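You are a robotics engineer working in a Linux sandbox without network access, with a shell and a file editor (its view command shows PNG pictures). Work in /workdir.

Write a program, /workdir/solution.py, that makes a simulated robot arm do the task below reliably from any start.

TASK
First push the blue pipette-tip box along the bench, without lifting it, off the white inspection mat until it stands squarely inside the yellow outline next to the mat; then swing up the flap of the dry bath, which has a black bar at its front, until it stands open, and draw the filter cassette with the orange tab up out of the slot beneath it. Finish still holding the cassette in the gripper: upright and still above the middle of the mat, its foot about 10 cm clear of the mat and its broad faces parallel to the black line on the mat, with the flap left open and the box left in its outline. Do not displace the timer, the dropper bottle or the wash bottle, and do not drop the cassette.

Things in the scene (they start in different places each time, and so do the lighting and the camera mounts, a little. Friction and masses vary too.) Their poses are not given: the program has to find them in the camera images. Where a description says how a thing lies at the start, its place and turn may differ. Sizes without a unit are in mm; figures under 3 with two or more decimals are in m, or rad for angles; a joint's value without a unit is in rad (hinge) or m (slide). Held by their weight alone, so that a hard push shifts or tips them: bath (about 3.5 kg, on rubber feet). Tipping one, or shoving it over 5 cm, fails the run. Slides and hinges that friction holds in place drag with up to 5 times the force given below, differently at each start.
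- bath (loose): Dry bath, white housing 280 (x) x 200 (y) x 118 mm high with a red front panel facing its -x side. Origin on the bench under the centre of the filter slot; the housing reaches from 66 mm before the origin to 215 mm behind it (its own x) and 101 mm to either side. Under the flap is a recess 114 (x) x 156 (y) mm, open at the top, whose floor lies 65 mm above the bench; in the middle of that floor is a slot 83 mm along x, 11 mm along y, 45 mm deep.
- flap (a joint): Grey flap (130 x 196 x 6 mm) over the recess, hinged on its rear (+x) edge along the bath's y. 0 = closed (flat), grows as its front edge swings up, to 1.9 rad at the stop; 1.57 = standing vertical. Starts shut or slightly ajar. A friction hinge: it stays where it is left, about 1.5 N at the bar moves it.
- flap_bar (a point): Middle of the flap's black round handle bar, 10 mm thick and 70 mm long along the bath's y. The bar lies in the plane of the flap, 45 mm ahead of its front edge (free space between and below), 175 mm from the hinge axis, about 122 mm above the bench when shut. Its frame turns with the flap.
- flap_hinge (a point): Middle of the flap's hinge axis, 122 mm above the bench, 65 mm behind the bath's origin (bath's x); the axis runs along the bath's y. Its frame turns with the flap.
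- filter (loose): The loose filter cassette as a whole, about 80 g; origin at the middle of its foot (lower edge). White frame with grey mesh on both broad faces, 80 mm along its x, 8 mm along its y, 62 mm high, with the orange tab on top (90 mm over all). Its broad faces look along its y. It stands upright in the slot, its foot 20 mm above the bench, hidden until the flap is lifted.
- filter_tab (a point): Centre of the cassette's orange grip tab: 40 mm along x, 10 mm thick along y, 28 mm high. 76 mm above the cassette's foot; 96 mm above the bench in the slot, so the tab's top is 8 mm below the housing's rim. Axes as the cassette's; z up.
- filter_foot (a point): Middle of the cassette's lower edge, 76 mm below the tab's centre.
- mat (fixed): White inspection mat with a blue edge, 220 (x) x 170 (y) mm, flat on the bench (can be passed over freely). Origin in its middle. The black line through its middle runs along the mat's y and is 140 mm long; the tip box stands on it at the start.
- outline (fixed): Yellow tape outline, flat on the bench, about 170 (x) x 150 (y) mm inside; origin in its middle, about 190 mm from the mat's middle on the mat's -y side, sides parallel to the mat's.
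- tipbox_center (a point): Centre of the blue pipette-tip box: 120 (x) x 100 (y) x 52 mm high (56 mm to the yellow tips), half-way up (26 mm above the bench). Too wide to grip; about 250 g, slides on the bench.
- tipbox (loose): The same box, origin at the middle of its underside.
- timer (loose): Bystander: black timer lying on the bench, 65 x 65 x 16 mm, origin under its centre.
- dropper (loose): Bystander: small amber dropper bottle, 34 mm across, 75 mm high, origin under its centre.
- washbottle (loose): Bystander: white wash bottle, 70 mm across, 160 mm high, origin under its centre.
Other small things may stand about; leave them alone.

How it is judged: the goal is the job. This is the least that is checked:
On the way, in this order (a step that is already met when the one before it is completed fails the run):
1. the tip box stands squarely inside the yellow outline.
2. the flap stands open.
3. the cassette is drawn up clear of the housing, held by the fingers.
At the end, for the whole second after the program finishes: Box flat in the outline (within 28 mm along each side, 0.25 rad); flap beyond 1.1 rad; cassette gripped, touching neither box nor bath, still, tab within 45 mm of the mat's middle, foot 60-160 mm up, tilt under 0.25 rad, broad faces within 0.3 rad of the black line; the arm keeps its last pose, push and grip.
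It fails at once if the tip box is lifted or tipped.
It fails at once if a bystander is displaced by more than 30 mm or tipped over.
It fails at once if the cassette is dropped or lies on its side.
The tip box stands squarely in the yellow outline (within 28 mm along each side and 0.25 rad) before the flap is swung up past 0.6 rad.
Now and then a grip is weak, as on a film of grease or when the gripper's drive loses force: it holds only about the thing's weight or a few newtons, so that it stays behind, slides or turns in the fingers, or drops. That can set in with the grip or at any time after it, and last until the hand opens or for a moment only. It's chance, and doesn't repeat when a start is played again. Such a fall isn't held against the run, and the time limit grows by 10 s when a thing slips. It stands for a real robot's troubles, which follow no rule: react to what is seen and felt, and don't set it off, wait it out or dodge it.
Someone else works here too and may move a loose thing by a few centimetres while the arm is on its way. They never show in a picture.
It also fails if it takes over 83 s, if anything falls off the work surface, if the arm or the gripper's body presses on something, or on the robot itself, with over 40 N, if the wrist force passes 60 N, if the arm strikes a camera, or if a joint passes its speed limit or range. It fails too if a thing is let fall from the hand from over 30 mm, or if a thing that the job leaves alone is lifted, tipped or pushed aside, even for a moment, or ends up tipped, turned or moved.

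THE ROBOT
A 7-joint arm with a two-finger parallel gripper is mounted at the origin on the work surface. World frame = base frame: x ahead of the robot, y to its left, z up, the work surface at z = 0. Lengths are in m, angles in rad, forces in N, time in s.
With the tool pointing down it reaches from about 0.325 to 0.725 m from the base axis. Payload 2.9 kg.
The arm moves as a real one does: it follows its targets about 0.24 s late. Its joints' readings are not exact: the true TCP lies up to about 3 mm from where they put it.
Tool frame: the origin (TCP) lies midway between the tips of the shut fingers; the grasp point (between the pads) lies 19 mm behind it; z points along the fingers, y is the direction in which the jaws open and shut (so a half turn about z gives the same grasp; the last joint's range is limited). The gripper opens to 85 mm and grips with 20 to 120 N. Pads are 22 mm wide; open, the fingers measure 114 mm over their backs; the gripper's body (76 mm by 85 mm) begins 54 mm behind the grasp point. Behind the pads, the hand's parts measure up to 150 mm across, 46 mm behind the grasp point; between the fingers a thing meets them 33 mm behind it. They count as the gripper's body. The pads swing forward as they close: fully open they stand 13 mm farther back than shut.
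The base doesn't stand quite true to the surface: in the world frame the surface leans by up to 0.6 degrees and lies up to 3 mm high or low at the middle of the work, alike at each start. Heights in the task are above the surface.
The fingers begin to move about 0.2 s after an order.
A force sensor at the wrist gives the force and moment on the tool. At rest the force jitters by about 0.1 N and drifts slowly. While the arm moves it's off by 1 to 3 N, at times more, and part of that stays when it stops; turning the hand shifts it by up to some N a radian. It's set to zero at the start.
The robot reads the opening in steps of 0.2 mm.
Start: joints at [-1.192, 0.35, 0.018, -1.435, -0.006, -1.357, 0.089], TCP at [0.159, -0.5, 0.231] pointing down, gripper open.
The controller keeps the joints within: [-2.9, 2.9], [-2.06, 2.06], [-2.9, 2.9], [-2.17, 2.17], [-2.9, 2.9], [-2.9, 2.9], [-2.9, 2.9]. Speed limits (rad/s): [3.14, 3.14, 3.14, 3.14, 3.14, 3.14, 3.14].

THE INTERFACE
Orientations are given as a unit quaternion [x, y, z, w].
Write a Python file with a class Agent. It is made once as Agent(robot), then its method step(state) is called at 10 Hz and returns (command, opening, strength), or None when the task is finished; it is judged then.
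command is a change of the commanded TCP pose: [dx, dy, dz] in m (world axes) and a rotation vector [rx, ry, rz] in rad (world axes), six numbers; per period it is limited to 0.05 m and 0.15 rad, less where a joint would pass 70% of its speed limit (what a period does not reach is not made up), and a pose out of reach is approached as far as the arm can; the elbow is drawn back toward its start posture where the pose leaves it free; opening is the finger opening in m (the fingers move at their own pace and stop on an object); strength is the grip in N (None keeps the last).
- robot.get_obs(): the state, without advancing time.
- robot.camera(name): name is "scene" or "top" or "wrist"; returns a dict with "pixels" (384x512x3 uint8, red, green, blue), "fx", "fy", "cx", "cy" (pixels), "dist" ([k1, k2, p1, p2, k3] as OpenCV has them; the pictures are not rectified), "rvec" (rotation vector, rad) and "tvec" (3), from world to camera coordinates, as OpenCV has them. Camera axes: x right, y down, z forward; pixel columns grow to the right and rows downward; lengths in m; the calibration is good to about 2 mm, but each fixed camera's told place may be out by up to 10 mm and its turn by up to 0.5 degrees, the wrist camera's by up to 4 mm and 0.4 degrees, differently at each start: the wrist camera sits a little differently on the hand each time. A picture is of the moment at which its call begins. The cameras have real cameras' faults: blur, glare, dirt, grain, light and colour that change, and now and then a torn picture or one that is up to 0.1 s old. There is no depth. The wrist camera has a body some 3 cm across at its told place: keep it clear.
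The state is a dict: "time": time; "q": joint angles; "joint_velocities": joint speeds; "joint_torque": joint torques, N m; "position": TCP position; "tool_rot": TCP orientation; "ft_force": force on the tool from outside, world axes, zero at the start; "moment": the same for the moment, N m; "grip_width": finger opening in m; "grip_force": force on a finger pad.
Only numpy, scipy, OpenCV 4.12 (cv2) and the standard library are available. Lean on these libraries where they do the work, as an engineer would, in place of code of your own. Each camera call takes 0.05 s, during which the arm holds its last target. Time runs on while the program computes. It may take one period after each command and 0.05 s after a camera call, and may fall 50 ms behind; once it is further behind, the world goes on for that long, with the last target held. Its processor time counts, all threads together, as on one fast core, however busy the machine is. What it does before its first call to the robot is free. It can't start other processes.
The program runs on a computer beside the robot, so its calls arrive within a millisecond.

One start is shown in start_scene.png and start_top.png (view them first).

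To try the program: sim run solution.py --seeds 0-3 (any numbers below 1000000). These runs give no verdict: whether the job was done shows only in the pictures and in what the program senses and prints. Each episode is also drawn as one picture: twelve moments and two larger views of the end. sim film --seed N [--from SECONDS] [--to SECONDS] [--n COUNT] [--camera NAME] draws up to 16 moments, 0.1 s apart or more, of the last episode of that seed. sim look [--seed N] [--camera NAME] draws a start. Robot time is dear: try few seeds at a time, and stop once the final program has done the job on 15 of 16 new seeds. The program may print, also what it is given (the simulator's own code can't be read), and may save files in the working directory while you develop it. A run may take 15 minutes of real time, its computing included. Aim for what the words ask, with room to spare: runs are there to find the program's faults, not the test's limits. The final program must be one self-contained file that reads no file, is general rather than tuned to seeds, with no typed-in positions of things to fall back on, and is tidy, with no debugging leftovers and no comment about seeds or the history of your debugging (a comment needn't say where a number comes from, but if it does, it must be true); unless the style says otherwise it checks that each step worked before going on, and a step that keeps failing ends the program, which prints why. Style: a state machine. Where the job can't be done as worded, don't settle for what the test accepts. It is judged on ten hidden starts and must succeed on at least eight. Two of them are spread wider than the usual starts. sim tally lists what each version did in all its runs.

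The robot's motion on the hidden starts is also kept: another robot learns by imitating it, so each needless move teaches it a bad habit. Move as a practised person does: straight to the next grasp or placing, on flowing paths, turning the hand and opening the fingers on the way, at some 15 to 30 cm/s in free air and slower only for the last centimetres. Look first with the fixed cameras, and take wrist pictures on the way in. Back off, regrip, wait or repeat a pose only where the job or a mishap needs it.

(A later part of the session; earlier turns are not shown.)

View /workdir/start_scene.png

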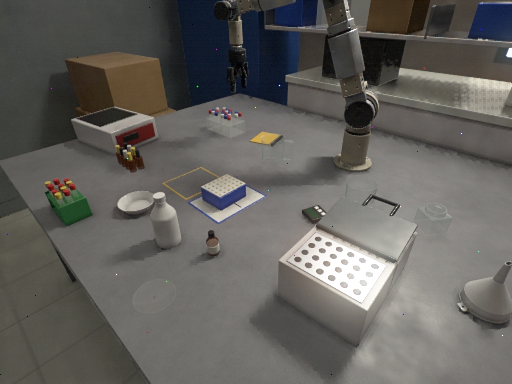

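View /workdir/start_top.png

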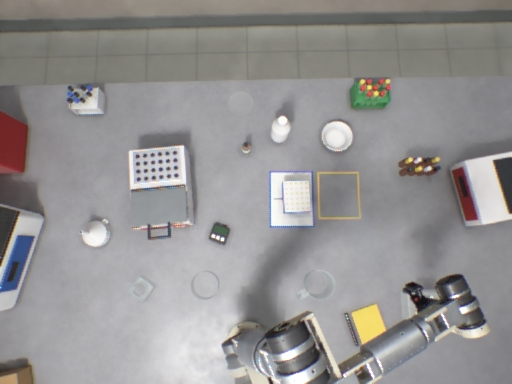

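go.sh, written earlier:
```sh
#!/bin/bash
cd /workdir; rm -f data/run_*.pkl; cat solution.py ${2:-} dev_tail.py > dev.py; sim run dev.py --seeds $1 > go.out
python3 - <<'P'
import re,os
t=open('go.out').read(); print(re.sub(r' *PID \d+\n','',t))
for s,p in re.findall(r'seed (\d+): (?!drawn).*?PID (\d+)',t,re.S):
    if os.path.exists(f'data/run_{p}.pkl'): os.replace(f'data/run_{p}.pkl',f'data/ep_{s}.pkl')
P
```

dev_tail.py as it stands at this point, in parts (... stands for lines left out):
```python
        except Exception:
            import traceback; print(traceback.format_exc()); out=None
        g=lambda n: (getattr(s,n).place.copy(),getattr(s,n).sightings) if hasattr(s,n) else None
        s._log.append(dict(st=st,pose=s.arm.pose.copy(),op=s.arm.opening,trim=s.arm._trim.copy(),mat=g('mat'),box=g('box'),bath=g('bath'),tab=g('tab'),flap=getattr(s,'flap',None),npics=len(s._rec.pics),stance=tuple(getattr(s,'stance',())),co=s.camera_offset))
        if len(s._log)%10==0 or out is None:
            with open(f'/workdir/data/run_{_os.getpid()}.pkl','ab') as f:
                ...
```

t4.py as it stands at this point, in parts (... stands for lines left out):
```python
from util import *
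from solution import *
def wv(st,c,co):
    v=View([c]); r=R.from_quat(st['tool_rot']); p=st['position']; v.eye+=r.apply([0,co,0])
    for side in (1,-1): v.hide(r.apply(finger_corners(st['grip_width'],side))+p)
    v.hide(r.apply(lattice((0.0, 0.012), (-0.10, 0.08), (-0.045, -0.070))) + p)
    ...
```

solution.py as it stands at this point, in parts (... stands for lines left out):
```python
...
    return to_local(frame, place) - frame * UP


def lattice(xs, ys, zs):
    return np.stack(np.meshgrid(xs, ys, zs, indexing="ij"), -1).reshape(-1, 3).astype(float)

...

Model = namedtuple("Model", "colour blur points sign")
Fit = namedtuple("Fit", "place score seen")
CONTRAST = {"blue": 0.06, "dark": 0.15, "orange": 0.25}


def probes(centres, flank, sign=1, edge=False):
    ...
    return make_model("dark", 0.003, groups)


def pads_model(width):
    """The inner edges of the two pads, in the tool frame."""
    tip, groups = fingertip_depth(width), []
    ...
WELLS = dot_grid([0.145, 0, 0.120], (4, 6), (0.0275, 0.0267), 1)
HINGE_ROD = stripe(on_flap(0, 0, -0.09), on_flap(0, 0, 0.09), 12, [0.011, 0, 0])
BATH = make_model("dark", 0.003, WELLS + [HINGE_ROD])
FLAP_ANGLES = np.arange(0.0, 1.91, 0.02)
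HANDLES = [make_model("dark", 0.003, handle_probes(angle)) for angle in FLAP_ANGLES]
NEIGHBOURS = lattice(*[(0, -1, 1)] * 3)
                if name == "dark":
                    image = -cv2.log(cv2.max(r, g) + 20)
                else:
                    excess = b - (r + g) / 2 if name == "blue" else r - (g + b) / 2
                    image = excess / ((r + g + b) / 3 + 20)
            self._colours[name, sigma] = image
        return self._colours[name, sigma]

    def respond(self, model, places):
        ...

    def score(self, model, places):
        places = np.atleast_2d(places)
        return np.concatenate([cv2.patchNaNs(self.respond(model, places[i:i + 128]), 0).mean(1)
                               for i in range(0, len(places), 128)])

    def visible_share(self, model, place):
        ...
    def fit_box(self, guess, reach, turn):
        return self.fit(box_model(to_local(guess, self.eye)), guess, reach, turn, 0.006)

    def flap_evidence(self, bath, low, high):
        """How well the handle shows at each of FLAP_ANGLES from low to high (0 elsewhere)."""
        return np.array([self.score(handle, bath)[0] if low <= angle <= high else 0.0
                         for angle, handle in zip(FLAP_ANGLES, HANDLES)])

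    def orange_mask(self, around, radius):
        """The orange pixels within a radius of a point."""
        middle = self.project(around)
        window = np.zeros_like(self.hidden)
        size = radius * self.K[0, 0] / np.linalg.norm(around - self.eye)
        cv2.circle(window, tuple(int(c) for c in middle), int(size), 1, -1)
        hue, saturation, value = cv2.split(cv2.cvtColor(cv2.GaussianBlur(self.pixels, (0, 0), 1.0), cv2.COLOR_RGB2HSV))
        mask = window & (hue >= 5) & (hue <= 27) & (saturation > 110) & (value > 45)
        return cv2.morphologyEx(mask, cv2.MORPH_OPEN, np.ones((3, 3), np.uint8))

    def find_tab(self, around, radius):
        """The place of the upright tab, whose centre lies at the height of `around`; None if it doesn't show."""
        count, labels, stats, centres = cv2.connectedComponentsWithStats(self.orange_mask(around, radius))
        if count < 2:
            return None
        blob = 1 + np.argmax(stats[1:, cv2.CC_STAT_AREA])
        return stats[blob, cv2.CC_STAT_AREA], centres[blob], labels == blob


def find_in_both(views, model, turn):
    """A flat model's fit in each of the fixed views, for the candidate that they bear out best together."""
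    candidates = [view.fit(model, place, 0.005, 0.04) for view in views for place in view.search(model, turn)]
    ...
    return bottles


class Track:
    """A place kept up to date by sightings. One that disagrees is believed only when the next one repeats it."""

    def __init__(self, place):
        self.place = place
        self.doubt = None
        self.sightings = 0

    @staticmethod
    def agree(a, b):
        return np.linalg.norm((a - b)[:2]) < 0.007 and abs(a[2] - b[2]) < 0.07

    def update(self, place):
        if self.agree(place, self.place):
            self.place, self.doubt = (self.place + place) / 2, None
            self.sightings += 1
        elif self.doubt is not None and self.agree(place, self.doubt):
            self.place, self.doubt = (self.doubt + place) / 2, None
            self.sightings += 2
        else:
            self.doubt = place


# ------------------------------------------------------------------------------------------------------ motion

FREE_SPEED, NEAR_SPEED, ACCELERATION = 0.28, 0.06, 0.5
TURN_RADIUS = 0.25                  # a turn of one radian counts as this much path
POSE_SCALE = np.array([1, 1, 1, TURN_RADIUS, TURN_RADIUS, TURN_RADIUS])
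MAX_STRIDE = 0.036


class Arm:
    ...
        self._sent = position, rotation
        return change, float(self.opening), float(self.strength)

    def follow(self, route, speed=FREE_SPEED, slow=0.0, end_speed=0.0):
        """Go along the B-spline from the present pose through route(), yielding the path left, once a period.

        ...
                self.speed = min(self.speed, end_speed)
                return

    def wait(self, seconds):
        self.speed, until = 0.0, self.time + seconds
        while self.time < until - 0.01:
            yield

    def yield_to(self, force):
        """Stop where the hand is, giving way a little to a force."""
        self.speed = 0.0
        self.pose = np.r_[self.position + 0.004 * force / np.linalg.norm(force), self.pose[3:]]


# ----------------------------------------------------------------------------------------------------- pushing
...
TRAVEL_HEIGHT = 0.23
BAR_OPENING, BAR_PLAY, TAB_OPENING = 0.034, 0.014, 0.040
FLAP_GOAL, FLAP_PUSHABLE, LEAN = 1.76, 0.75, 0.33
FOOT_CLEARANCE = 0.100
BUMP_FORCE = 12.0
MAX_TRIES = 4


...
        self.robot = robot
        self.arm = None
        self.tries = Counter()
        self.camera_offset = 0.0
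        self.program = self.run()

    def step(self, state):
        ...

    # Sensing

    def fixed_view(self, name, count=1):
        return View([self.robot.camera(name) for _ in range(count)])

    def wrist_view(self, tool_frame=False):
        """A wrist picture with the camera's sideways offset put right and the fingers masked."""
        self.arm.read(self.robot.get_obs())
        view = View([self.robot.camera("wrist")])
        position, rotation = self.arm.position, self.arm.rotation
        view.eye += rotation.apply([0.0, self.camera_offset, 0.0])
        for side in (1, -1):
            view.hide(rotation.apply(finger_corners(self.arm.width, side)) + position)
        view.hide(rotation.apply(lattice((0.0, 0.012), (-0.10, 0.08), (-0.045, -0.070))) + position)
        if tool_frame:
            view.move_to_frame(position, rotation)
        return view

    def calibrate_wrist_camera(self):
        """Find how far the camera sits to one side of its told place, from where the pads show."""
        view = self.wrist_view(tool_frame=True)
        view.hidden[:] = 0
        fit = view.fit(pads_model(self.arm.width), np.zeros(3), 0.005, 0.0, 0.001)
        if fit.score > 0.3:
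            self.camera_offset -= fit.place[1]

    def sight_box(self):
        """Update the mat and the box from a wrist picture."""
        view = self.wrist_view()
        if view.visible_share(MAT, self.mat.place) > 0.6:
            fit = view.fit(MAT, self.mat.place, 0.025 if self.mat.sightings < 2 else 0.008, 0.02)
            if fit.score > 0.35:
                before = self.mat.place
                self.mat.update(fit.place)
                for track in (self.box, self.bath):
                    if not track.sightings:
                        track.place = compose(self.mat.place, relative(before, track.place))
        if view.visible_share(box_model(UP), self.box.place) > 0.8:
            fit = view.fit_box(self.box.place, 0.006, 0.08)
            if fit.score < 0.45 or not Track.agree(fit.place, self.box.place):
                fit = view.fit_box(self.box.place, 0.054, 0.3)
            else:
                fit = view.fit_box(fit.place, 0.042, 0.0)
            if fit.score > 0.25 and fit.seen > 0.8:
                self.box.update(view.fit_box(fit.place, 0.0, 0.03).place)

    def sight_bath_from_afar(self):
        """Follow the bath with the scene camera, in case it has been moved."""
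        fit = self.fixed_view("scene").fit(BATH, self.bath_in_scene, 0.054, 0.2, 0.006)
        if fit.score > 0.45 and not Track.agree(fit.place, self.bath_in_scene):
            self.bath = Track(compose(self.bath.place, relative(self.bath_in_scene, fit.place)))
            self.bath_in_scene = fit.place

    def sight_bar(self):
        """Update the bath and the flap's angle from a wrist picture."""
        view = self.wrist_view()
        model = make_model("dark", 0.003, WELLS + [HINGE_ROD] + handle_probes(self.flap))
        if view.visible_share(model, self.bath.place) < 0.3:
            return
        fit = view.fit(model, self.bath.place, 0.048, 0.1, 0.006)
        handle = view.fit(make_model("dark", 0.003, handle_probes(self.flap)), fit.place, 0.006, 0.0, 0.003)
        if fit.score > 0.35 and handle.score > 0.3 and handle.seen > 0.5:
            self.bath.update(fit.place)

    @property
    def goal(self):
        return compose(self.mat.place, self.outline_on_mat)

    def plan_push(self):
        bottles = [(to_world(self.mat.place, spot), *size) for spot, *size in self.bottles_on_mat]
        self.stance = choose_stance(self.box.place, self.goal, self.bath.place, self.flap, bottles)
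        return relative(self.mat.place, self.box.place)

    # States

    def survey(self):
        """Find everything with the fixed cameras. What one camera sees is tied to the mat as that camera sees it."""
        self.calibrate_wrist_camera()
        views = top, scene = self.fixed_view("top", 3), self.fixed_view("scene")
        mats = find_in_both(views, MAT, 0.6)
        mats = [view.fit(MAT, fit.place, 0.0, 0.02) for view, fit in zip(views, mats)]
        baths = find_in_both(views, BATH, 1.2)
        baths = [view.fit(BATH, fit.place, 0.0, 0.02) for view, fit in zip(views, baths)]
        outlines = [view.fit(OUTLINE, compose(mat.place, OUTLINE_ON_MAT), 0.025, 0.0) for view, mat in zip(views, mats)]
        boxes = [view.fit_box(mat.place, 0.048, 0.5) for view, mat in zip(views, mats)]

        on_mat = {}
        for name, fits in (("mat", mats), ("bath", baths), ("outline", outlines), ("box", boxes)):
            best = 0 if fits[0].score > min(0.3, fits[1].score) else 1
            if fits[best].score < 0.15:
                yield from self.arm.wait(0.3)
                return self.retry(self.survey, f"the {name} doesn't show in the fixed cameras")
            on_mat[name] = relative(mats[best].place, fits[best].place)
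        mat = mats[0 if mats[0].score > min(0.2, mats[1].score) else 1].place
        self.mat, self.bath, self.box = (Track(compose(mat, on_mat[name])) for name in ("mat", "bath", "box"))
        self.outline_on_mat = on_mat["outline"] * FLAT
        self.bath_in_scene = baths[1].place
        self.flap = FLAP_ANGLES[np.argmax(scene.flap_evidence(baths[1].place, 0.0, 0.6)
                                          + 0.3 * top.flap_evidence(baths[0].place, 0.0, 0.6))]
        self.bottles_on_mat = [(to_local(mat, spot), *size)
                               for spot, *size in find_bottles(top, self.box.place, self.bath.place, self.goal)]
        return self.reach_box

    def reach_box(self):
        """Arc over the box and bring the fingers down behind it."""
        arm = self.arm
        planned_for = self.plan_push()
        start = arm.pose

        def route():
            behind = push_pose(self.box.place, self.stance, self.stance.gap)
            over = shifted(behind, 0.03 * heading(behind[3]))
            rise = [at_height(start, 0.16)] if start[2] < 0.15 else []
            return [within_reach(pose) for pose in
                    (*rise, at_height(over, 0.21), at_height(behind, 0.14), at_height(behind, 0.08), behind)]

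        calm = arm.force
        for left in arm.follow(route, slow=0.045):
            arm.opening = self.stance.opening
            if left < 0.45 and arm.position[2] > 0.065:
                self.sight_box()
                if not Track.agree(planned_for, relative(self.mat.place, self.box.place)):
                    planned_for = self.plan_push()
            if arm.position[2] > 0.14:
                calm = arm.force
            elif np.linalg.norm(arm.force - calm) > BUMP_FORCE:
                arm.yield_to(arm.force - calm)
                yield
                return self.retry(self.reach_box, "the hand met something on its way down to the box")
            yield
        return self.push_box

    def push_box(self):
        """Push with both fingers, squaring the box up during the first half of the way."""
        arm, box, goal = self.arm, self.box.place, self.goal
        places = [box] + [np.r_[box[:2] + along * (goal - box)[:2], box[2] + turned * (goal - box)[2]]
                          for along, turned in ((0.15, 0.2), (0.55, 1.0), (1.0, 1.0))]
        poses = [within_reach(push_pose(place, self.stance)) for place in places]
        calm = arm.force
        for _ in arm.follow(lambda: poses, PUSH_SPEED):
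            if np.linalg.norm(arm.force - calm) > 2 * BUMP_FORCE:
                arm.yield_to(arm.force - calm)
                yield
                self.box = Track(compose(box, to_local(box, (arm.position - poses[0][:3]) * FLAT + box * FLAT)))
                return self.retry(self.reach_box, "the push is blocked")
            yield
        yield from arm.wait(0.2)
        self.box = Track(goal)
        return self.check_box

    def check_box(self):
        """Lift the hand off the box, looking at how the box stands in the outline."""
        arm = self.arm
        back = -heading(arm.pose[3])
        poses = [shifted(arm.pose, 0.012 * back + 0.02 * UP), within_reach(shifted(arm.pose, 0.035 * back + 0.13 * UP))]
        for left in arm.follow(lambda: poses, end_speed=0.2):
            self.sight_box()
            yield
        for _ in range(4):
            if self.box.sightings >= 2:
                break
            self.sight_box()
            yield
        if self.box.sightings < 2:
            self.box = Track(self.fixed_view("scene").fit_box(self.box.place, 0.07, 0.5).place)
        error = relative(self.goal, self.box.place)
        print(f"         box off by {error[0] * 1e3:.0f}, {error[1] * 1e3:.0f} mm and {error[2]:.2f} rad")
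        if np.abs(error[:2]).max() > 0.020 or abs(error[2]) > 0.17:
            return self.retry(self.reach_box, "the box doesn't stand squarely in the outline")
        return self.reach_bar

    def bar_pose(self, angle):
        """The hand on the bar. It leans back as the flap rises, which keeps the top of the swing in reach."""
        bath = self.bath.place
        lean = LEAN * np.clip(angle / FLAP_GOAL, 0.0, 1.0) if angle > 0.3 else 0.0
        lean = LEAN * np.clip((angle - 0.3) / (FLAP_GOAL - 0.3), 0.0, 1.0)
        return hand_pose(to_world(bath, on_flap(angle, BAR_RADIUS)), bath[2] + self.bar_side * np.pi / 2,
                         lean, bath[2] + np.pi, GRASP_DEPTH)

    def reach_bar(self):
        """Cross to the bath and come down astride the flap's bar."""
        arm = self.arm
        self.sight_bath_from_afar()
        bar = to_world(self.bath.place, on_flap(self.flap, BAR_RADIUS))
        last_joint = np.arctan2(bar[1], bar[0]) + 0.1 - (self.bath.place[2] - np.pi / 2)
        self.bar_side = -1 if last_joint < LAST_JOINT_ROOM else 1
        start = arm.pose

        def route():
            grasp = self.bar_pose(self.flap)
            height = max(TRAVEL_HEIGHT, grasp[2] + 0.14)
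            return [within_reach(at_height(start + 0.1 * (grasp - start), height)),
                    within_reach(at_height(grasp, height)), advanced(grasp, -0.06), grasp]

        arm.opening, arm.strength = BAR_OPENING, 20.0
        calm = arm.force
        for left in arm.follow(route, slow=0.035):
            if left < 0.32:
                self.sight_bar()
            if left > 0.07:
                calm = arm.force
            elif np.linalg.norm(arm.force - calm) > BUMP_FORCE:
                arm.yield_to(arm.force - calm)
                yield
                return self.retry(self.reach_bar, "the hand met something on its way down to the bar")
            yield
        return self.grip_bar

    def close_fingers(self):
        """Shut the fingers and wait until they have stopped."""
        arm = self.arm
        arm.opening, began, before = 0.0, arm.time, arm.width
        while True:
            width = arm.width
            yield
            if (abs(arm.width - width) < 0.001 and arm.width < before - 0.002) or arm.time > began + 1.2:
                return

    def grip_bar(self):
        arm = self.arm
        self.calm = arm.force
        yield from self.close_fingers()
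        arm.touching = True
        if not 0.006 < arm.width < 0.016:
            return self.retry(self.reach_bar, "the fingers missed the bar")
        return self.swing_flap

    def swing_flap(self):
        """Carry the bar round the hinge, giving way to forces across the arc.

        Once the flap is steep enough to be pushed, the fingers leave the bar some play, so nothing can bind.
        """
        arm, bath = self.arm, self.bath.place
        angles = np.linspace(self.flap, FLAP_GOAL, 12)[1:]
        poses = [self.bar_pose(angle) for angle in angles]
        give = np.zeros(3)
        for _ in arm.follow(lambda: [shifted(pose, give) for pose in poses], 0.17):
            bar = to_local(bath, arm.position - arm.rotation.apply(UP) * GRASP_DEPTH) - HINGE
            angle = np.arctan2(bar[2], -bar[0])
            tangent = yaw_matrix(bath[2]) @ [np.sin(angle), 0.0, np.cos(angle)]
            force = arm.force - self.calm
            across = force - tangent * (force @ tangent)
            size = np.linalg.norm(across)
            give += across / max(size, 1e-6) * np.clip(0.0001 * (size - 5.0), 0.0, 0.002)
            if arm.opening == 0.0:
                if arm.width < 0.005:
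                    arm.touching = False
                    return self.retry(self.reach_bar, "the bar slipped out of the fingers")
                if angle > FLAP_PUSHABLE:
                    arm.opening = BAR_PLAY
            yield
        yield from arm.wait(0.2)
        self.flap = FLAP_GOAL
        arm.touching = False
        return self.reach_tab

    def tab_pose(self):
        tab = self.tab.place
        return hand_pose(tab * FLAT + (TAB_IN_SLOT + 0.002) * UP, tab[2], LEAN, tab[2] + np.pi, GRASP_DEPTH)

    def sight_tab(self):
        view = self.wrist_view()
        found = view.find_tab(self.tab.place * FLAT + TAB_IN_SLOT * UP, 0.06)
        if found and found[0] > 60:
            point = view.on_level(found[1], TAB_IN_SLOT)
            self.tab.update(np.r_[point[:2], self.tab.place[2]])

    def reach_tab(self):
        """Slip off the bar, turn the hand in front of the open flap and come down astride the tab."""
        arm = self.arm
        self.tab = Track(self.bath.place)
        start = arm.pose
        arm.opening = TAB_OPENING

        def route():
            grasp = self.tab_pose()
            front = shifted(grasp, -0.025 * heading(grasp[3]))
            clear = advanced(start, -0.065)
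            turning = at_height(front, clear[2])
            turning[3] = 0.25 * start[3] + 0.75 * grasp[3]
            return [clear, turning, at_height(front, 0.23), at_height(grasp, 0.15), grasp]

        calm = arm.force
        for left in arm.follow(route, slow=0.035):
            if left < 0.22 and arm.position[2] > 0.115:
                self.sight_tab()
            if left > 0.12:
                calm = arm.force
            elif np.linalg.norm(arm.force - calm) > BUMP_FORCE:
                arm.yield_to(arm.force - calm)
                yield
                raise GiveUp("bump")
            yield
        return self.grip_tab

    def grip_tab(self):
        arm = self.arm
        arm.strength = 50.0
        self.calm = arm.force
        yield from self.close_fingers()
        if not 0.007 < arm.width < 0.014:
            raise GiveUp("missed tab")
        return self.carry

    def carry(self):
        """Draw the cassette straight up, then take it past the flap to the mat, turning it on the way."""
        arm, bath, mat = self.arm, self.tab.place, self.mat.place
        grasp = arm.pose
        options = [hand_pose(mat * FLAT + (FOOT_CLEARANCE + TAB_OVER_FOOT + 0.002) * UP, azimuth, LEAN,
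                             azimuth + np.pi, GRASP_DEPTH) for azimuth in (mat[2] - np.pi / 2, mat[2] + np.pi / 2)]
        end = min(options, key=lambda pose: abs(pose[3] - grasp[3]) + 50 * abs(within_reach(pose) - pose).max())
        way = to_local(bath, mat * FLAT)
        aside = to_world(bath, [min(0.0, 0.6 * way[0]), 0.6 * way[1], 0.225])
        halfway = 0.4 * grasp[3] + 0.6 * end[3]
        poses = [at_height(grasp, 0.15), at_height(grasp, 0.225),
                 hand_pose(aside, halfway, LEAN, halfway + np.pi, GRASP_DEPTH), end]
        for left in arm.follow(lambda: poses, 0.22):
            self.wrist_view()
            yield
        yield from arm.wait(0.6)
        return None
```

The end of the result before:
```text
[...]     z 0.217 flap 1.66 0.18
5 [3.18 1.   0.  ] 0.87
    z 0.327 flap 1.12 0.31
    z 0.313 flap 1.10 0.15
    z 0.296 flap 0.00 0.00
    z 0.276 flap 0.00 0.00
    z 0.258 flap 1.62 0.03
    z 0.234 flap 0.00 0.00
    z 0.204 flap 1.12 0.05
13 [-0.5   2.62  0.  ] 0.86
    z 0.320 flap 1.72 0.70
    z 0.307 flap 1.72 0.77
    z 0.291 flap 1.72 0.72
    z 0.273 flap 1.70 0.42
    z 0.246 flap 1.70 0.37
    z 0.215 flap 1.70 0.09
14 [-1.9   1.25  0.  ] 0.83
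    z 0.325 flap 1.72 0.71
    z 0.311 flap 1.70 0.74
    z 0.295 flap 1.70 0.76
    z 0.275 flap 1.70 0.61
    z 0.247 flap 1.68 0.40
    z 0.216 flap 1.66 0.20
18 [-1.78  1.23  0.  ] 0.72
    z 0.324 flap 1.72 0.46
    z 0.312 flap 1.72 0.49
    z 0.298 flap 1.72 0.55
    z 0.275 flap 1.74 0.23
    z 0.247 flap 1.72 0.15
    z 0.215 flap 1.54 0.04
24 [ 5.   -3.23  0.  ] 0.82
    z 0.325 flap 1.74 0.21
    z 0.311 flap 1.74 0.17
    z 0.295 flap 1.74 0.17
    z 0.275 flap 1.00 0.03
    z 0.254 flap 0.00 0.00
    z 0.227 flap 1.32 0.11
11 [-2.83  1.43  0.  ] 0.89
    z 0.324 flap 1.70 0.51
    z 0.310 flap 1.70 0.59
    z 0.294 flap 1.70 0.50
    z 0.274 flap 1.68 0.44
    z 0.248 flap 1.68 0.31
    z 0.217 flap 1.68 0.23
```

```bash
cd /workdir; python3 - <<'E'
s=open('solution.py').read()
def rep(a,b,n=1):
    global s
    assert s.count(a)>=1,a
    s=s.replace(a,b)
def between(a,b,new):
    global s
    i=s.index(a); j=s.index(b,i) if b else len(s)
    s=s[:i]+new+s[j:]
rep('''CONTRAST = {"blue": 0.06, "dark": 0.15, "orange": 0.25}
''','''CONTRAST = {"blue": 0.06, "dark": 0.15, "orange": 0.15}
UNSEEN_RESPONSE = 0.15              # a hidden probe counts for more than one that is in view and finds nothing
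''')
rep('''                else:
                    excess = b - (r + g) / 2 if name == "blue" else r - (g + b) / 2
                    image = excess / ((r + g + b) / 3 + 20)
''','''                elif name == "blue":
                    image = (b - (r + g) / 2) / ((r + g + b) / 3 + 20)
                else:
                    image = (r - b) / (r + b + 20)
''')
rep('''        return np.concatenate([cv2.patchNaNs(self.respond(model, places[i:i + 128]), 0).mean(1)
''','''        return np.concatenate([cv2.patchNaNs(self.respond(model, places[i:i + 128]), UNSEEN_RESPONSE).mean(1)
''')
rep('''def pads_model(width):''','''def tab_model():
    """The top face of the upright tab in its slot, in the bath's frame."""
    top = TAB_IN_SLOT + TAB_HALF[2]
    groups = [stripe([-0.018, 0, top], [0.018, 0, top], 12, [0, 0.011, 0])]
    for end in (1, -1):
        groups.append(stripe([end * 0.017, -0.003, top], [end * 0.017, 0.003, top], 4, [end * 0.007, 0, 0], edge=True))
    return make_model("orange", 0.002, groups)


def pads_model(width):''')
rep('''FLAP_ANGLES = np''','''HINGE_ONLY = make_model("dark", 0.002, [HINGE_ROD])
TAB = tab_model()
FLAP_ANGLES = np''')
between('''    def flap_evidence(''','''def find_in_both''','''    def flap_evidence(self, bath, low, high):
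        """How well the handle shows at each of FLAP_ANGLES from low to high (0 elsewhere)."""
        nearby = compose(bath, np.zeros(3)) + NEIGHBOURS[::3] * 0.002
        return np.array([self.score(handle, nearby).max() if low <= angle <= high else 0.0
                         for angle, handle in zip(FLAP_ANGLES, HANDLES)])

    def tab_ends(self):
        """Where the gripped tab's top face seems to begin and end along x, in the frame of a well-held tab."""
        xs = np.arange(-0.045, 0.045, 0.0003)
        pixels = self.project(lattice(xs, (0.0, 0.001, 0.002), [TAB_HALF[2]])).astype(np.float32)
        image = cv2.GaussianBlur(self.colour("orange"), (0, 0), 1.2)
        line = cv2.remap(image, pixels.reshape(len(xs), 3, 2), None, cv2.INTER_LINEAR,
                         borderMode=cv2.BORDER_REPLICATE).mean(1)
        dark = cv2.remap(self.colour("dark"), pixels.reshape(len(xs), 3, 2), None, cv2.INTER_LINEAR,
                         borderMode=cv2.BORDER_REPLICATE).mean(1)
        rise, darkening = line[10:] - line[:-10], dark[10:] - dark[:-10]
        xs = xs[5:-5]
        front = np.argmax(-rise * (xs > 0.008))
        rear = np.argmax((rise + 0.15 * np.clip(darkening, -1, 1)) * (xs < -0.004) * (xs > -0.030))
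        return np.array([xs[rear], xs[front]]) if rise[front] < -0.08 else None


''')
rep("compose(bath, np.zeros(3)) + NEIGHBOURS","bath + NEIGHBOURS")
between('''class Track:''','''# ------------------------------------------------------------------------------------------------------ motion''','''class Track:
    """A place kept up to date by sightings. One that disagrees is believed only when the next one repeats it."""

    def __init__(self, place):
        self.place = place
        self.doubt = None
        self.sightings = 0

    def update(self, place):
        if alike(place, self.place):
            self.place, self.doubt = (self.place + place) / 2, None
            self.sightings += 1
        elif self.doubt is not None and alike(place, self.doubt):
            self.place, self.doubt = (self.doubt + place) / 2, None
            self.sightings += 2
        else:
            self.doubt = place

    def unsure(self):
        return self.doubt is not None and not alike(self.doubt, self.place, 2.0)


''')
rep('''def lattice(''','''def alike(a, b, slack=1.0):
    """Whether two places are the same, as far as a camera can tell."""
    return np.linalg.norm((a - b)[:2]) < 0.007 * slack and abs(a[2] - b[2]) < 0.07 * slack


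def lattice(''')
between('''    def follow(self''','''    def wait(self''','''    def follow(self, route, speed=FREE_SPEED, slow=0.0, end_speed=0.0, hesitate=lambda: False):
        """Go along the B-spline from the present pose through route(), yielding the path left once a period.

        route() is asked anew in each period, so the path eases over to what is seen on the way. The last `slow`
        metres are taken at NEAR_SPEED; the hand creeps there while the path is changing or hesitate() is true.
        """
        points, u = np.array([self.pose, *route()]), 0.0
        degree = min(2, len(points) - 1)
        knots = np.r_[[0.0] * degree, np.linspace(0, 1, len(points) - degree + 1), [1.0] * degree]
        samples = np.linspace(0, 1, 120)
        while True:
            change = np.array(route()) - points[1:]
            backlog = np.linalg.norm(change * POSE_SCALE, axis=1).max()
            points[1:] += change * PATH_DRIFT / max(backlog, PATH_DRIFT)
            spline = BSpline(knots, points, degree)
            length = np.r_[0, np.cumsum(np.linalg.norm(np.diff(spline(samples), axis=0) * POSE_SCALE, axis=1))]
            done = np.interp(u, samples, length)
            left = length[-1] - done
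            self.speed = min(speed, self.speed + ACCELERATION * self.period,
                             np.sqrt(end_speed ** 2 + ACCELERATION * left) + 0.005)
            if slow:
                self.speed = min(self.speed, np.sqrt(NEAR_SPEED ** 2 + ACCELERATION * max(left - slow, 0)))
                if left < slow + 0.09 and (backlog > PATH_DRIFT or hesitate()):
                    self.speed = min(self.speed, 0.02)
            stride = min(self.speed * self.period, MAX_STRIDE)
            u = np.interp(done + stride, length, samples)
            self.pose = spline(u)
            yield max(left - stride, 0.0)
            if stride >= left and backlog <= PATH_DRIFT:
                self.speed = min(self.speed, end_speed)
                return

    def go(self, *poses, **how):
        for _ in self.follow(lambda: poses, **how):
            yield

    def set_fingers(self, opening):
        """Order an opening and wait until the fingers have stopped."""
        self.opening, began, before = opening, self.time, self.width
        while True:
            width = self.width
            yield
            if abs(self.width - width) < 0.001 < abs(self.width - before) or self.time > began + 0.8:
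                return

''')
rep('''MAX_STRIDE = 0.036
''','''MAX_STRIDE, PATH_DRIFT = 0.036, 0.014   # per period: progress along a path, and change of the path itself
''')
rep('''    def yield_to(self, force):
        """Stop where the hand is, giving way a little to a force."""
        self.speed = 0.0
        self.pose = np.r_[self.position + 0.004 * force / np.linalg.norm(force), self.pose[3:]]
''','''    def halt(self, offset=0.0):
        """Drop the rest of the path and stay where the hand is, or at a small offset from there."""
        self.pose = np.r_[self.position + offset, self.pose[3:]]
        yield from self.wait(0.2)
''')
rep("        self.camera_offset = 0.0\n","        self.camera_offset = np.zeros(3)\n")
between('''    # Sensing''',None,'''    # Sensing

    def fixed_view(self, name, count=1):
        return View([self.robot.camera(name) for _ in range(count)])

    def wrist_view(self):
        """A wrist picture with the camera's place put right and the fingers masked."""
        self.arm.read(self.robot.get_obs())
        view = View([self.robot.camera("wrist")])
        position, rotation = self.arm.position, self.arm.rotation
        view.eye += rotation.apply(self.camera_offset)
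        for side in (1, -1):
            view.hide(rotation.apply(finger_corners(self.arm.width, side)) + position)
        view.hide(rotation.apply(lattice((0.0, 0.012), (-0.10, 0.08), (-0.045, -0.070))) + position)
        return view

    def calibrate_wrist_camera(self):
        """Find how far the camera sits from its told place, from where the pads show."""
        view = self.wrist_view()
        view.move_to_frame(self.arm.position, self.arm.rotation)
        view.hidden[:] = 0
        fit = view.fit(pads_model(self.arm.width), np.zeros(3), 0.005, 0.0, 0.001)
        if fit.score > 0.5:
            self.camera_offset -= np.clip(fit.place, -0.004, 0.004)

    def sight_mat(self, view):
        """Update the mat; things that only the fixed cameras have seen so far move with it."""
        if view.visible_share(MAT, self.mat.place) > 0.6:
            fit = view.fit(MAT, self.mat.place, 0.025 if self.mat.sightings < 2 else 0.008, 0.0)
            if fit.score > 0.35:
                before = self.mat.place
                self.mat.update(fit.place)
                for track in (self.box, self.bath):
                    if not track.sightings:
                        track.place = track.place + self.mat.place - before

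    def sight_box(self, view):
        if view.visible_share(box_model(UP), self.box.place) < 0.55:
            return
        fit = view.fit_box(self.box.place, 0.006, 0.08)
        if fit.score > 0.45 and alike(fit.place, self.box.place):
            fit = view.fit_box(fit.place, 0.042, 0.0)       # it may still be whole rows of tips away
        else:
            fit = view.fit_box(self.box.place, 0.054, 0.3)
        if fit.score > 0.25 and fit.seen > 0.55:
            self.box.update(view.fit_box(fit.place, 0.0, 0.03).place)

    def box_from_afar(self):
        """Look for the box with the scene camera, for when the wrist camera can't make it out."""
        fit = self.fixed_view("scene").fit_box(self.box.place + self.scene_error(), 0.06, 0.4)
        if fit.score > 0.35:
            self.box = Track(fit.place - self.scene_error())
        return fit.score > 0.35

    def scene_error(self):
        return (self.mat_in_scene - self.mat.place) * FLAT

    def bath_from_afar(self):
        """Follow the bath with the scene camera, in case it has been moved."""
        fit = self.fixed_view("scene").fit(BATH, self.bath_in_scene, 0.054, 0.2, 0.006)
        if fit.score > 0.45 and not alike(fit.place, self.bath_in_scene):
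            self.bath = Track(compose(self.bath.place, relative(self.bath_in_scene, fit.place)))
            self.bath_in_scene = fit.place

    def sight_bar(self, view):
        """Update the bath from its wells, hinge and handle. Its yaw is kept unless it has clearly been turned."""
        bath, handle = self.bath.place, handle_probes(self.flap)
        model = make_model("dark", 0.003, WELLS + [HINGE_ROD] + handle)
        if view.visible_share(model, bath) < 0.15:
            return
        fit = view.fit(model, bath, 0.054, 0.15, 0.006)
        if abs(fit.place[2] - bath[2]) < 0.06:
            fit = view.fit(model, np.r_[fit.place[:2], bath[2]], 0.009, 0.0, 0.003)
        check = view.fit(make_model("dark", 0.003, handle), fit.place, 0.006, 0.0, 0.003)
        if fit.score > 0.35 and check.score > 0.3 and check.seen > 0.5:
            self.bath.update(fit.place)

    def bar_in_cage(self):
        """Whether the handle shows where the hand has taken it."""
        view, handle = self.wrist_view(), make_model("dark", 0.003, handle_probes(self.flap))
        return view.fit(handle, self.bath.place, 0.012, 0.0, 0.002).score > 0.3

    def sight_tab(self, view):
        """Update the tab in its slot; if the bath has been moved, the hinge gives the new yaw."""
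        fit = view.fit(TAB, self.tab.place, 0.054, 0.0, 0.003)
        if fit.score < 0.45 or fit.seen < 0.7:
            return
        place = fit.place
        if not alike(place, self.bath.place, 2.0):
            turned = place + np.arange(-0.3, 0.3, 0.01)[:, None] * UP
            scores = view.score(HINGE_ONLY, turned)
            place = turned[scores.argmax()] if scores.max() > 0.3 else place
        self.tab.update(place)

    def sight_held_tab(self):
        """The apparent ends of the gripped tab (see View.tab_ends) and the camera's place in the tab's frame."""
        view, arm = self.wrist_view(), self.arm
        upright = arm.rotation * rotation_of(hand_pose(np.zeros(3), 0.0, LEAN, np.pi)).inv()
        view.move_to_frame(arm.position - arm.rotation.apply(UP) * GRASP_DEPTH, upright)
        return view.tab_ends(), view.eye

    def feel_slip(self):
        """Update how far the cassette has slid down (sag) and turned (twist) in the fingers."""
        ends, eye = self.sight_held_tab()
        if ends is None:
            return
        if self.held_ends is None:
            self.held_ends = ends
        shrink = np.diff(ends)[0] / np.diff(self.held_ends)[0]
        sag = (eye[2] - TAB_HALF[2]) * (1 / shrink - 1)
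        twist = (ends[1] - eye[0] - (self.held_ends[1] - eye[0]) * shrink) / (shrink * TAB_HALF[2])
        self.slips.append((sag, twist))
        self.sag, self.twist = np.median(self.slips[-3:], axis=0)
        if self.sag > 0.008:
            self.arm.strength = FIRM_GRIP

    # Plans

    @property
    def goal(self):
        return compose(self.mat.place, self.outline_on_mat)

    def layout(self):
        return [relative(self.mat.place, track.place) for track in (self.box, self.bath)]

    def plan_push(self):
        bottles = [(to_world(self.mat.place, spot), *size) for spot, *size in self.bottles_on_mat]
        self.stance = choose_stance(self.box.place, self.goal, self.bath.place, self.flap, bottles)
        self.planned_for = self.layout()

    def bar_pose(self, angle):
        """The hand on the bar. It leans back as the flap rises, which keeps the top of the swing in reach."""
        bath = self.bath.place
        lean = LEAN * np.clip((angle - 0.3) / (FLAP_GOAL - 0.3), 0.0, 1.0)
        return hand_pose(to_world(bath, on_flap(angle, BAR_RADIUS)), bath[2] + self.bar_side * np.pi / 2,
                         lean, bath[2] + np.pi, GRASP_DEPTH)

    @staticmethod
    def tab_pose(point, yaw):
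        """The hand on an upright tab. Its lean keeps the wrist camera away from the open flap."""
        return hand_pose(point + 0.002 * UP, yaw, LEAN, yaw + np.pi, GRASP_DEPTH)

    def descend(self, route, track, sight, clear_height, slow):
        """Follow a route down to a thing while watching it and feeling for contact. Returns what went wrong, if so."""
        arm = self.arm
        calm = arm.force
        for left in arm.follow(route, slow=slow, hesitate=lambda: track().unsure() and arm.position[2] > clear_height):
            before = track().place
            sight(left)
            if arm.position[2] > clear_height + 0.06:
                calm = arm.force
            elif np.linalg.norm(arm.force - calm) > BUMP_FORCE:
                yield from arm.halt(0.008 * (arm.force - calm) / np.linalg.norm(arm.force - calm))
                return "the hand met something on its way down"
            if arm.pose[2] < clear_height and not alike(before, track().place, 1.7):
                yield from arm.halt()
                return "the thing was moved at the last moment"
            yield

    # States

    def survey(self):
        """Find everything with the fixed cameras. What one camera sees is tied to the mat as that camera sees it."""
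        self.calibrate_wrist_camera()
        views = top, scene = self.fixed_view("top", 3), self.fixed_view("scene")
        mats = find_in_both(views, MAT, 0.6)
        mats = [view.fit(MAT, fit.place, 0.0, 0.02) for view, fit in zip(views, mats)]
        baths = find_in_both(views, BATH, 1.2)
        baths = [view.fit(BATH, fit.place, 0.0, 0.02) for view, fit in zip(views, baths)]
        outlines = [view.fit(OUTLINE, compose(mat.place, OUTLINE_ON_MAT), 0.025, 0.0) for view, mat in zip(views, mats)]
        boxes = [view.fit_box(mat.place, 0.048, 0.5) for view, mat in zip(views, mats)]

        on_mat = {}
        for name, fits in (("mat", mats), ("bath", baths), ("outline", outlines), ("box", boxes)):
            best = 0 if fits[0].score > min(0.3, fits[1].score) else 1
            if fits[best].score < 0.15:
                yield from self.arm.wait(0.3)
                return self.retry(self.survey, f"the {name} doesn't show in the fixed cameras")
            on_mat[name] = relative(mats[best].place, fits[best].place)
        mat = mats[0 if mats[0].score > min(0.2, mats[1].score) else 1].place
        self.mat, self.bath, self.box = (Track(compose(mat, on_mat[name])) for name in ("mat", "bath", "box"))
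        self.outline_on_mat = on_mat["outline"] * FLAT
        self.mat_in_scene, self.bath_in_scene = mats[1].place, baths[1].place
        self.flap = FLAP_ANGLES[np.argmax(scene.flap_evidence(baths[1].place, 0.0, 0.6)
                                          + 0.3 * top.flap_evidence(baths[0].place, 0.0, 0.6))]
        self.bottles_on_mat = [(to_local(mat, spot), *size)
                               for spot, *size in find_bottles(top, self.box.place, self.bath.place, self.goal)]
        return self.reach_box

    def reach_box(self):
        """Arc over the box and bring the fingers down behind it."""
        arm, start = self.arm, self.arm.pose
        self.plan_push()
        arm.opening = self.stance.opening
        bath_checked = False

        def route():
            behind = push_pose(self.box.place, self.stance, self.stance.gap)
            first = (at_height(start, 0.14) if start[2] < 0.15 else
                     at_height(shifted(behind, 0.03 * heading(behind[3])), 0.21))
            return [within_reach(pose) for pose in (first, at_height(behind, 0.14), at_height(behind, 0.08), behind)]

        def sight(left):
            nonlocal bath_checked
            if left < 0.45 and not bath_checked:
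                self.bath_from_afar()
                bath_checked = True
            elif left < 0.45 and arm.position[2] > 0.055:
                view = self.wrist_view()
                self.sight_mat(view)
                self.sight_box(view)
            if arm.pose[2] > 0.10 and not all(map(alike, self.planned_for, self.layout())):
                self.plan_push()
                arm.opening = self.stance.opening

        trouble = yield from self.descend(route, lambda: self.box, sight, BOX_HEIGHT + 0.015, 0.045)
        if trouble:
            self.box_from_afar()
            return self.retry(self.reach_box, trouble)
        return self.push_box

    def push_box(self):
        """Push with both fingers, squaring the box up during the first half of the way."""
        arm, box, goal = self.arm, self.box.place, self.goal
        poses = [within_reach(push_pose(box + (goal - box) * [along, along, turned], self.stance))
                 for along, turned in ((0.0, 0.0), (0.15, 0.2), (0.55, 1.0), (1.0, 1.0))]
        calm = arm.force
        for _ in arm.follow(lambda: poses, PUSH_SPEED):
            if np.linalg.norm(arm.force - calm) > 1.5 * BUMP_FORCE:
                yield from arm.halt()
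                break
            yield
        self.box = Track(goal + (arm.pose - poses[-1])[[0, 1, 3]])
        yield
        return self.check_box

    def check_box(self):
        """Lift the hand off the box, looking at how the box stands in the outline."""
        arm = self.arm
        back = -heading(arm.pose[3])
        poses = [shifted(arm.pose, 0.012 * back + 0.02 * UP), within_reach(shifted(arm.pose, 0.035 * back + 0.12 * UP))]
        for _ in arm.follow(lambda: poses, end_speed=FREE_SPEED):
            if self.box.sightings < 2:
                self.sight_box(self.wrist_view())
            yield
        if not self.box.sightings and not self.box_from_afar():
            yield from arm.wait(0.3)
            if not self.box_from_afar():
                raise GiveUp("the box can't be seen after the push")
        error = relative(self.goal, self.box.place)
        print(f"         the box is off by {error[0] * 1e3:.0f} mm, {error[1] * 1e3:.0f} mm and {error[2]:.2f} rad")
        if np.abs(error[:2]).max() > 0.020 or abs(error[2]) > 0.17:
            return self.retry(self.reach_box, "the box doesn't stand squarely in the outline")
        return self.reach_bar

    def reach_bar(self):
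        """Cross to the bath and come down astride the flap's bar."""
        arm, start = self.arm, self.arm.pose
        self.bath_from_afar()
        bar = to_world(self.bath.place, on_flap(self.flap, BAR_RADIUS))
        near = np.linalg.norm((bar - start[:3])[:2]) < 0.15
        if not self.bar_side:
            last_joint = np.arctan2(bar[1], bar[0]) + 0.1 - (self.bath.place[2] - np.pi / 2)
            self.bar_side = -1 if last_joint < LAST_JOINT_ROOM else 1

        def route():
            grasp = self.bar_pose(self.flap)
            height = max(start[2], grasp[2] + 0.08) if near else max(TRAVEL_HEIGHT, grasp[2] + 0.14)
            first = at_height(start + (0.0 if near else 0.1) * (grasp - start), height)
            return [within_reach(first), within_reach(at_height(advanced(grasp, -0.06), height)),
                    advanced(grasp, -0.06), grasp]

        def sight(left):
            if left < 0.32 and arm.position[2] > bar[2] + 0.005:
                self.sight_bar(self.wrist_view())

        arm.opening, arm.strength = BAR_OPENING, LIGHT_GRIP
        trouble = yield from self.descend(route, lambda: self.bath, sight, bar[2] + 0.015, 0.035)
        return self.retry(self.find_flap, trouble) if trouble else self.grip_bar

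    def grip_bar(self):
        arm = self.arm
        self.calm = arm.force
        yield from arm.set_fingers(0.0)
        if not 0.006 < arm.width < 0.016:
            return self.retry(self.find_flap, "the fingers missed the bar")
        return self.swing_flap

    def swing_flap(self):
        """Carry the bar round the hinge, giving way to forces across the arc.

        Once the flap is steep enough to be pushed, the fingers leave the bar some play, so nothing can bind.
        """
        arm, bath = self.arm, self.bath.place
        poses = [self.bar_pose(angle) for angle in np.linspace(self.flap, FLAP_GOAL, 12)[1:]]
        give = np.zeros(3)
        arm.touching = True
        for _ in arm.follow(lambda: [shifted(pose, give) for pose in poses], SWING_SPEED):
            bar = to_local(bath, arm.position - arm.rotation.apply(UP) * GRASP_DEPTH) - HINGE
            angle = np.arctan2(bar[2], -bar[0])
            tangent = yaw_matrix(bath[2]) @ [np.sin(angle), 0.0, np.cos(angle)]
            force = arm.force - self.calm
            across = force - tangent * (force @ tangent)
            size = np.linalg.norm(across)
            give += across / max(size, 1e-6) * np.clip(0.00015 * (size - 5.0), 0.0, 0.002)
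            if arm.width < 0.005 or np.linalg.norm(force) > JAM_FORCE:
                yield from arm.halt()
                return self.retry(self.find_flap, "the bar slipped out" if arm.width < 0.005 else "the flap binds")
            if angle > FLAP_PUSHABLE:
                arm.opening = BAR_PLAY
            yield
        arm.opening, self.flap = TAB_OPENING, FLAP_GOAL - 0.04
        yield
        if not (self.bar_in_cage() or self.bar_in_cage()):
            return self.retry(self.find_flap, "the bar isn't between the fingers at the top of the swing")
        self.tab = Track(self.bath.place)
        return self.reach_tab

    def find_flap(self):
        """After a mishap at the bar: let go, draw back, and measure the flap's angle afresh."""
        arm = self.arm
        arm.touching = False
        if arm.opening < BAR_OPENING:
            yield from arm.set_fingers(BAR_OPENING)
        yield from arm.go(within_reach(advanced(arm.pose, -0.06)))
        yield from arm.wait(0.2)
        self.bath_from_afar()
        evidence = (self.fixed_view("scene").flap_evidence(self.bath_in_scene, 0.0, 1.9)
                    + self.wrist_view().flap_evidence(self.bath.place, 0.0, 1.9))
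        self.flap = FLAP_ANGLES[evidence.argmax()]
        print(f"         the flap stands at {self.flap:.2f} rad")
        self.tab = Track(self.bath.place)
        return self.reach_tab if self.flap > FLAP_GOAL - 0.12 and evidence.max() > 0.7 else self.reach_bar

    def reach_tab(self):
        """Slip off the bar, turn the hand in front of the open flap and come down astride the tab."""
        arm, start = self.arm, self.arm.pose
        arm.opening, arm.touching = TAB_OPENING, False
        at_bar = abs(start[3] - self.tab.place[2]) > 1.0 and start[2] > 0.26

        def route():
            grasp = self.tab_pose(self.tab.place * FLAT + TAB_IN_SLOT * UP, self.tab.place[2])
            if not at_bar:
                height = max(start[2], 0.16)
                return [at_height(start, height), at_height(grasp, height), at_height(grasp, 0.13), grasp]
            front = shifted(grasp, -0.025 * heading(grasp[3]))
            clear = advanced(start, -max(0.340 - start[2], 0.01))
            turning = at_height(front, clear[2])
            turning[3] = 0.25 * start[3] + 0.75 * grasp[3]
            return [clear, turning, at_height(front, 0.23), at_height(grasp, 0.15), grasp]

        def sight(left):
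            if left < 0.24 and arm.position[2] > 0.115:
                self.sight_tab(self.wrist_view())

        trouble = yield from self.descend(route, lambda: self.tab, sight, BATH_TOP, 0.035)
        if trouble or not self.tab.sightings:
            return self.retry(self.reach_tab, trouble or "the tab doesn't show in its slot")
        return self.grip_tab

    def close_on_tab(self):
        """Grip the upright tab; returns whether the fingers stopped at its thickness."""
        arm = self.arm
        arm.strength = GRIP
        yield from arm.set_fingers(0.0)
        arm.touching = True
        self.held_ends, self.slips, self.sag, self.twist = None, [], 0.0, 0.0
        self.feel_slip()
        return 0.007 < arm.width < 0.014

    def grip_tab(self):
        if (yield from self.close_on_tab()):
            return self.carry
        return self.retry(self.reach_tab, "the fingers missed the tab")

    def show_pose(self, azimuth):
        return self.tab_pose(self.mat.place * FLAT + (FOOT_CLEARANCE + TAB_OVER_FOOT + self.sag) * UP, azimuth)

    def carry(self):
        """Draw the cassette straight up, then take it past the flap to the mat, turning it on the way."""
        arm, grasp, slot, mat = self.arm, self.arm.pose, self.tab.place, self.mat.place

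        def effort(azimuth):
            pose = self.show_pose(azimuth)
            return abs(azimuth - grasp[3]) + 50 * np.abs(within_reach(pose) - pose).max()

        azimuth = min(mat[2] - np.pi / 2, mat[2] + np.pi / 2, key=effort)
        way = to_local(slot, mat * FLAT)

        def route():
            height = CARRY_HEIGHT + max(self.sag, 0.0)
            aside = self.tab_pose(to_world(slot, [min(0.0, 0.6 * way[0]), 0.6 * way[1], height]),
                                  0.4 * grasp[3] + 0.6 * azimuth)
            return [at_height(grasp, 0.15), at_height(grasp, aside[2] + 0.01), aside, self.show_pose(azimuth)]

        for _ in arm.follow(route, CARRY_SPEED):
            if arm.width < 0.005:
                return self.retry(self.find_cassette, "the cassette slipped out of the fingers")
            self.feel_slip()
            yield
        return self.hold

    def hold(self):
        """Let the arm settle, and make sure that the cassette hangs straight and has stopped sliding."""
        arm = self.arm
        for _ in range(4):
            self.feel_slip()
            yield
            if arm.width < 0.005:
                return self.retry(self.find_cassette, "the cassette slipped out of the fingers")
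        creep = self.sag - np.median(self.slips[-8:][:3], axis=0)[0] if self.slips else 0.0
        print(f"         the cassette has slid {self.sag * 1e3:.0f} mm and turned {self.twist:.2f} rad in the fingers")
        if self.sag > 0.018 or abs(self.twist) > 0.18 or (self.sag > 0.008 and creep > 0.006):
            return self.retry(self.regrip, "the grip is failing")
        return None

    def regrip(self):
        """Stand the cassette on the mat between barely opened fingers, take a fresh hold and lift it again."""
        arm, azimuth = self.arm, self.arm.pose[3]
        standing = self.tab_pose(self.mat.place * FLAT + TAB_OVER_FOOT * UP, azimuth)
        calm = arm.force
        for _ in arm.follow(lambda: [standing], slow=max(self.sag, 0.0) + 0.015):
            if arm.width < 0.005:
                return self.retry(self.find_cassette, "the cassette slipped out of the fingers")
            if (arm.force - calm)[2] > 4.0 or arm.pose[2] < standing[2] + self.sag:
                arm.opening = BAR_PLAY
            yield
        arm.opening = BAR_PLAY
        yield from arm.wait(0.4)
        if not (yield from self.close_on_tab()):
            return self.retry(self.find_cassette, "the fingers missed the tab")
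        for _ in arm.follow(lambda: [self.show_pose(azimuth)], CARRY_SPEED):
            self.feel_slip()
            yield
        return self.hold

    def find_cassette(self):
        raise GiveUp("lost")
        yield
''')
rep('''FOOT_CLEARANCE = 0.100
BUMP_FORCE = 12.0
''','''CARRY_HEIGHT, FOOT_CLEARANCE = 0.230, 0.100
SWING_SPEED, CARRY_SPEED = 0.17, 0.22
LIGHT_GRIP, GRIP, FIRM_GRIP = 20.0, 50.0, 100.0
BUMP_FORCE, JAM_FORCE = 12.0, 32.0
''')
rep("        self.program = self.run()","        self.bar_side = 0\n        self.program = self.run()")
open('solution.py','w').write(s)
E
cat > hack_drop.py <<'E'

_A0=Agent
class Agent(_A0):
    def step(s,st):
        out=super().step(st)
        if out and hasattr(s,'sag') and not hasattr(s,'dropped') and np.linalg.norm(s.arm.position[:2]-s.mat.place[:2])<0.13:
            s.dropped=st['time']
        if out and hasattr(s,'dropped') and st['time']<s.dropped+0.25: out=(out[0],0.02,out[2])
        return out
    def find_cassette(s):
        yield from s.arm.halt()
        for z in (0.2,0.26):
            yield from s.arm.go(at_height(s.arm.pose,z)); yield from s.arm.wait(0.5)
            for c in ('wrist','top','scene'): s.robot.camera(c)
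        return None
E
sed -i "s/co=s.camera_offset/co=s.camera_offset,slip=(getattr(s,'sag',0),getattr(s,'twist',0))/" dev_tail.py; sed -i 's/r.apply(\[0,co,0\])/r.apply(co)/' t4.py
./go.sh 1,2,3 hack_drop.py
```

```text
seed 1: ran (23.19 s, 0.24 s of it while the program computed)
  peaks (forces smoothed over 0.04 s; joint_speed as a share of its limit): {'wrist_N': 25.01, 'joint_speed': 0.35}
  printed:
      0.0 s  survey
      0.0 s  reach_box
      4.4 s  push_box
      6.4 s  check_box
             the box is off by 1 mm, -0 mm and -0.00 rad
      7.1 s  reach_bar
      9.8 s  grip_bar
     10.3 s  swing_flap
     12.6 s  reach_tab
     15.9 s  grip_tab
     16.5 s  carry
             the cassette slipped out of the fingers; trying again
     19.4 s  find_cassette
seed 2: ran (25.2 s, 0.1 s of it while the program computed)
  peaks (forces smoothed over 0.04 s; joint_speed as a share of its limit): {'wrist_N': 15.74, 'joint_speed': 0.29}
  printed:
      0.0 s  survey
      0.0 s  reach_box
      4.5 s  push_box
      6.5 s  check_box
             the box is off by -1 mm, -3 mm and 0.00 rad
      7.2 s  reach_bar
     10.7 s  grip_bar
     11.2 s  swing_flap
     13.5 s  reach_tab
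     16.8 s  grip_tab
     17.4 s  carry
     21.1 s  hold
             the cassette slipped out of the fingers; trying again
     21.3 s  find_cassette
seed 3: ran (21.46 s, 0.11 s of it while the program computed)
  peaks (forces smoothed over 0.04 s; joint_speed as a share of its limit): {'wrist_N': 10.25, 'joint_speed': 0.3}
  printed:
      0.0 s  survey
      0.0 s  reach_box
      4.4 s  push_box
      6.5 s  check_box
             the box is off by -2 mm, -0 mm and -0.00 rad
      7.2 s  reach_bar
     10.0 s  grip_bar
     10.5 s  swing_flap
     12.7 s  reach_tab
     16.0 s  grip_tab
     16.6 s  carry
             the cassette slipped out of the fingers; trying again
     17.4 s  find_cassette
seed 1 drawn, picture: /workdir/pics/film_61_1.png
seed 2 drawn, picture: /workdir/pics/film_61_2.png
seed 3 drawn, picture: /workdir/pics/film_61_3.png
3 run
```

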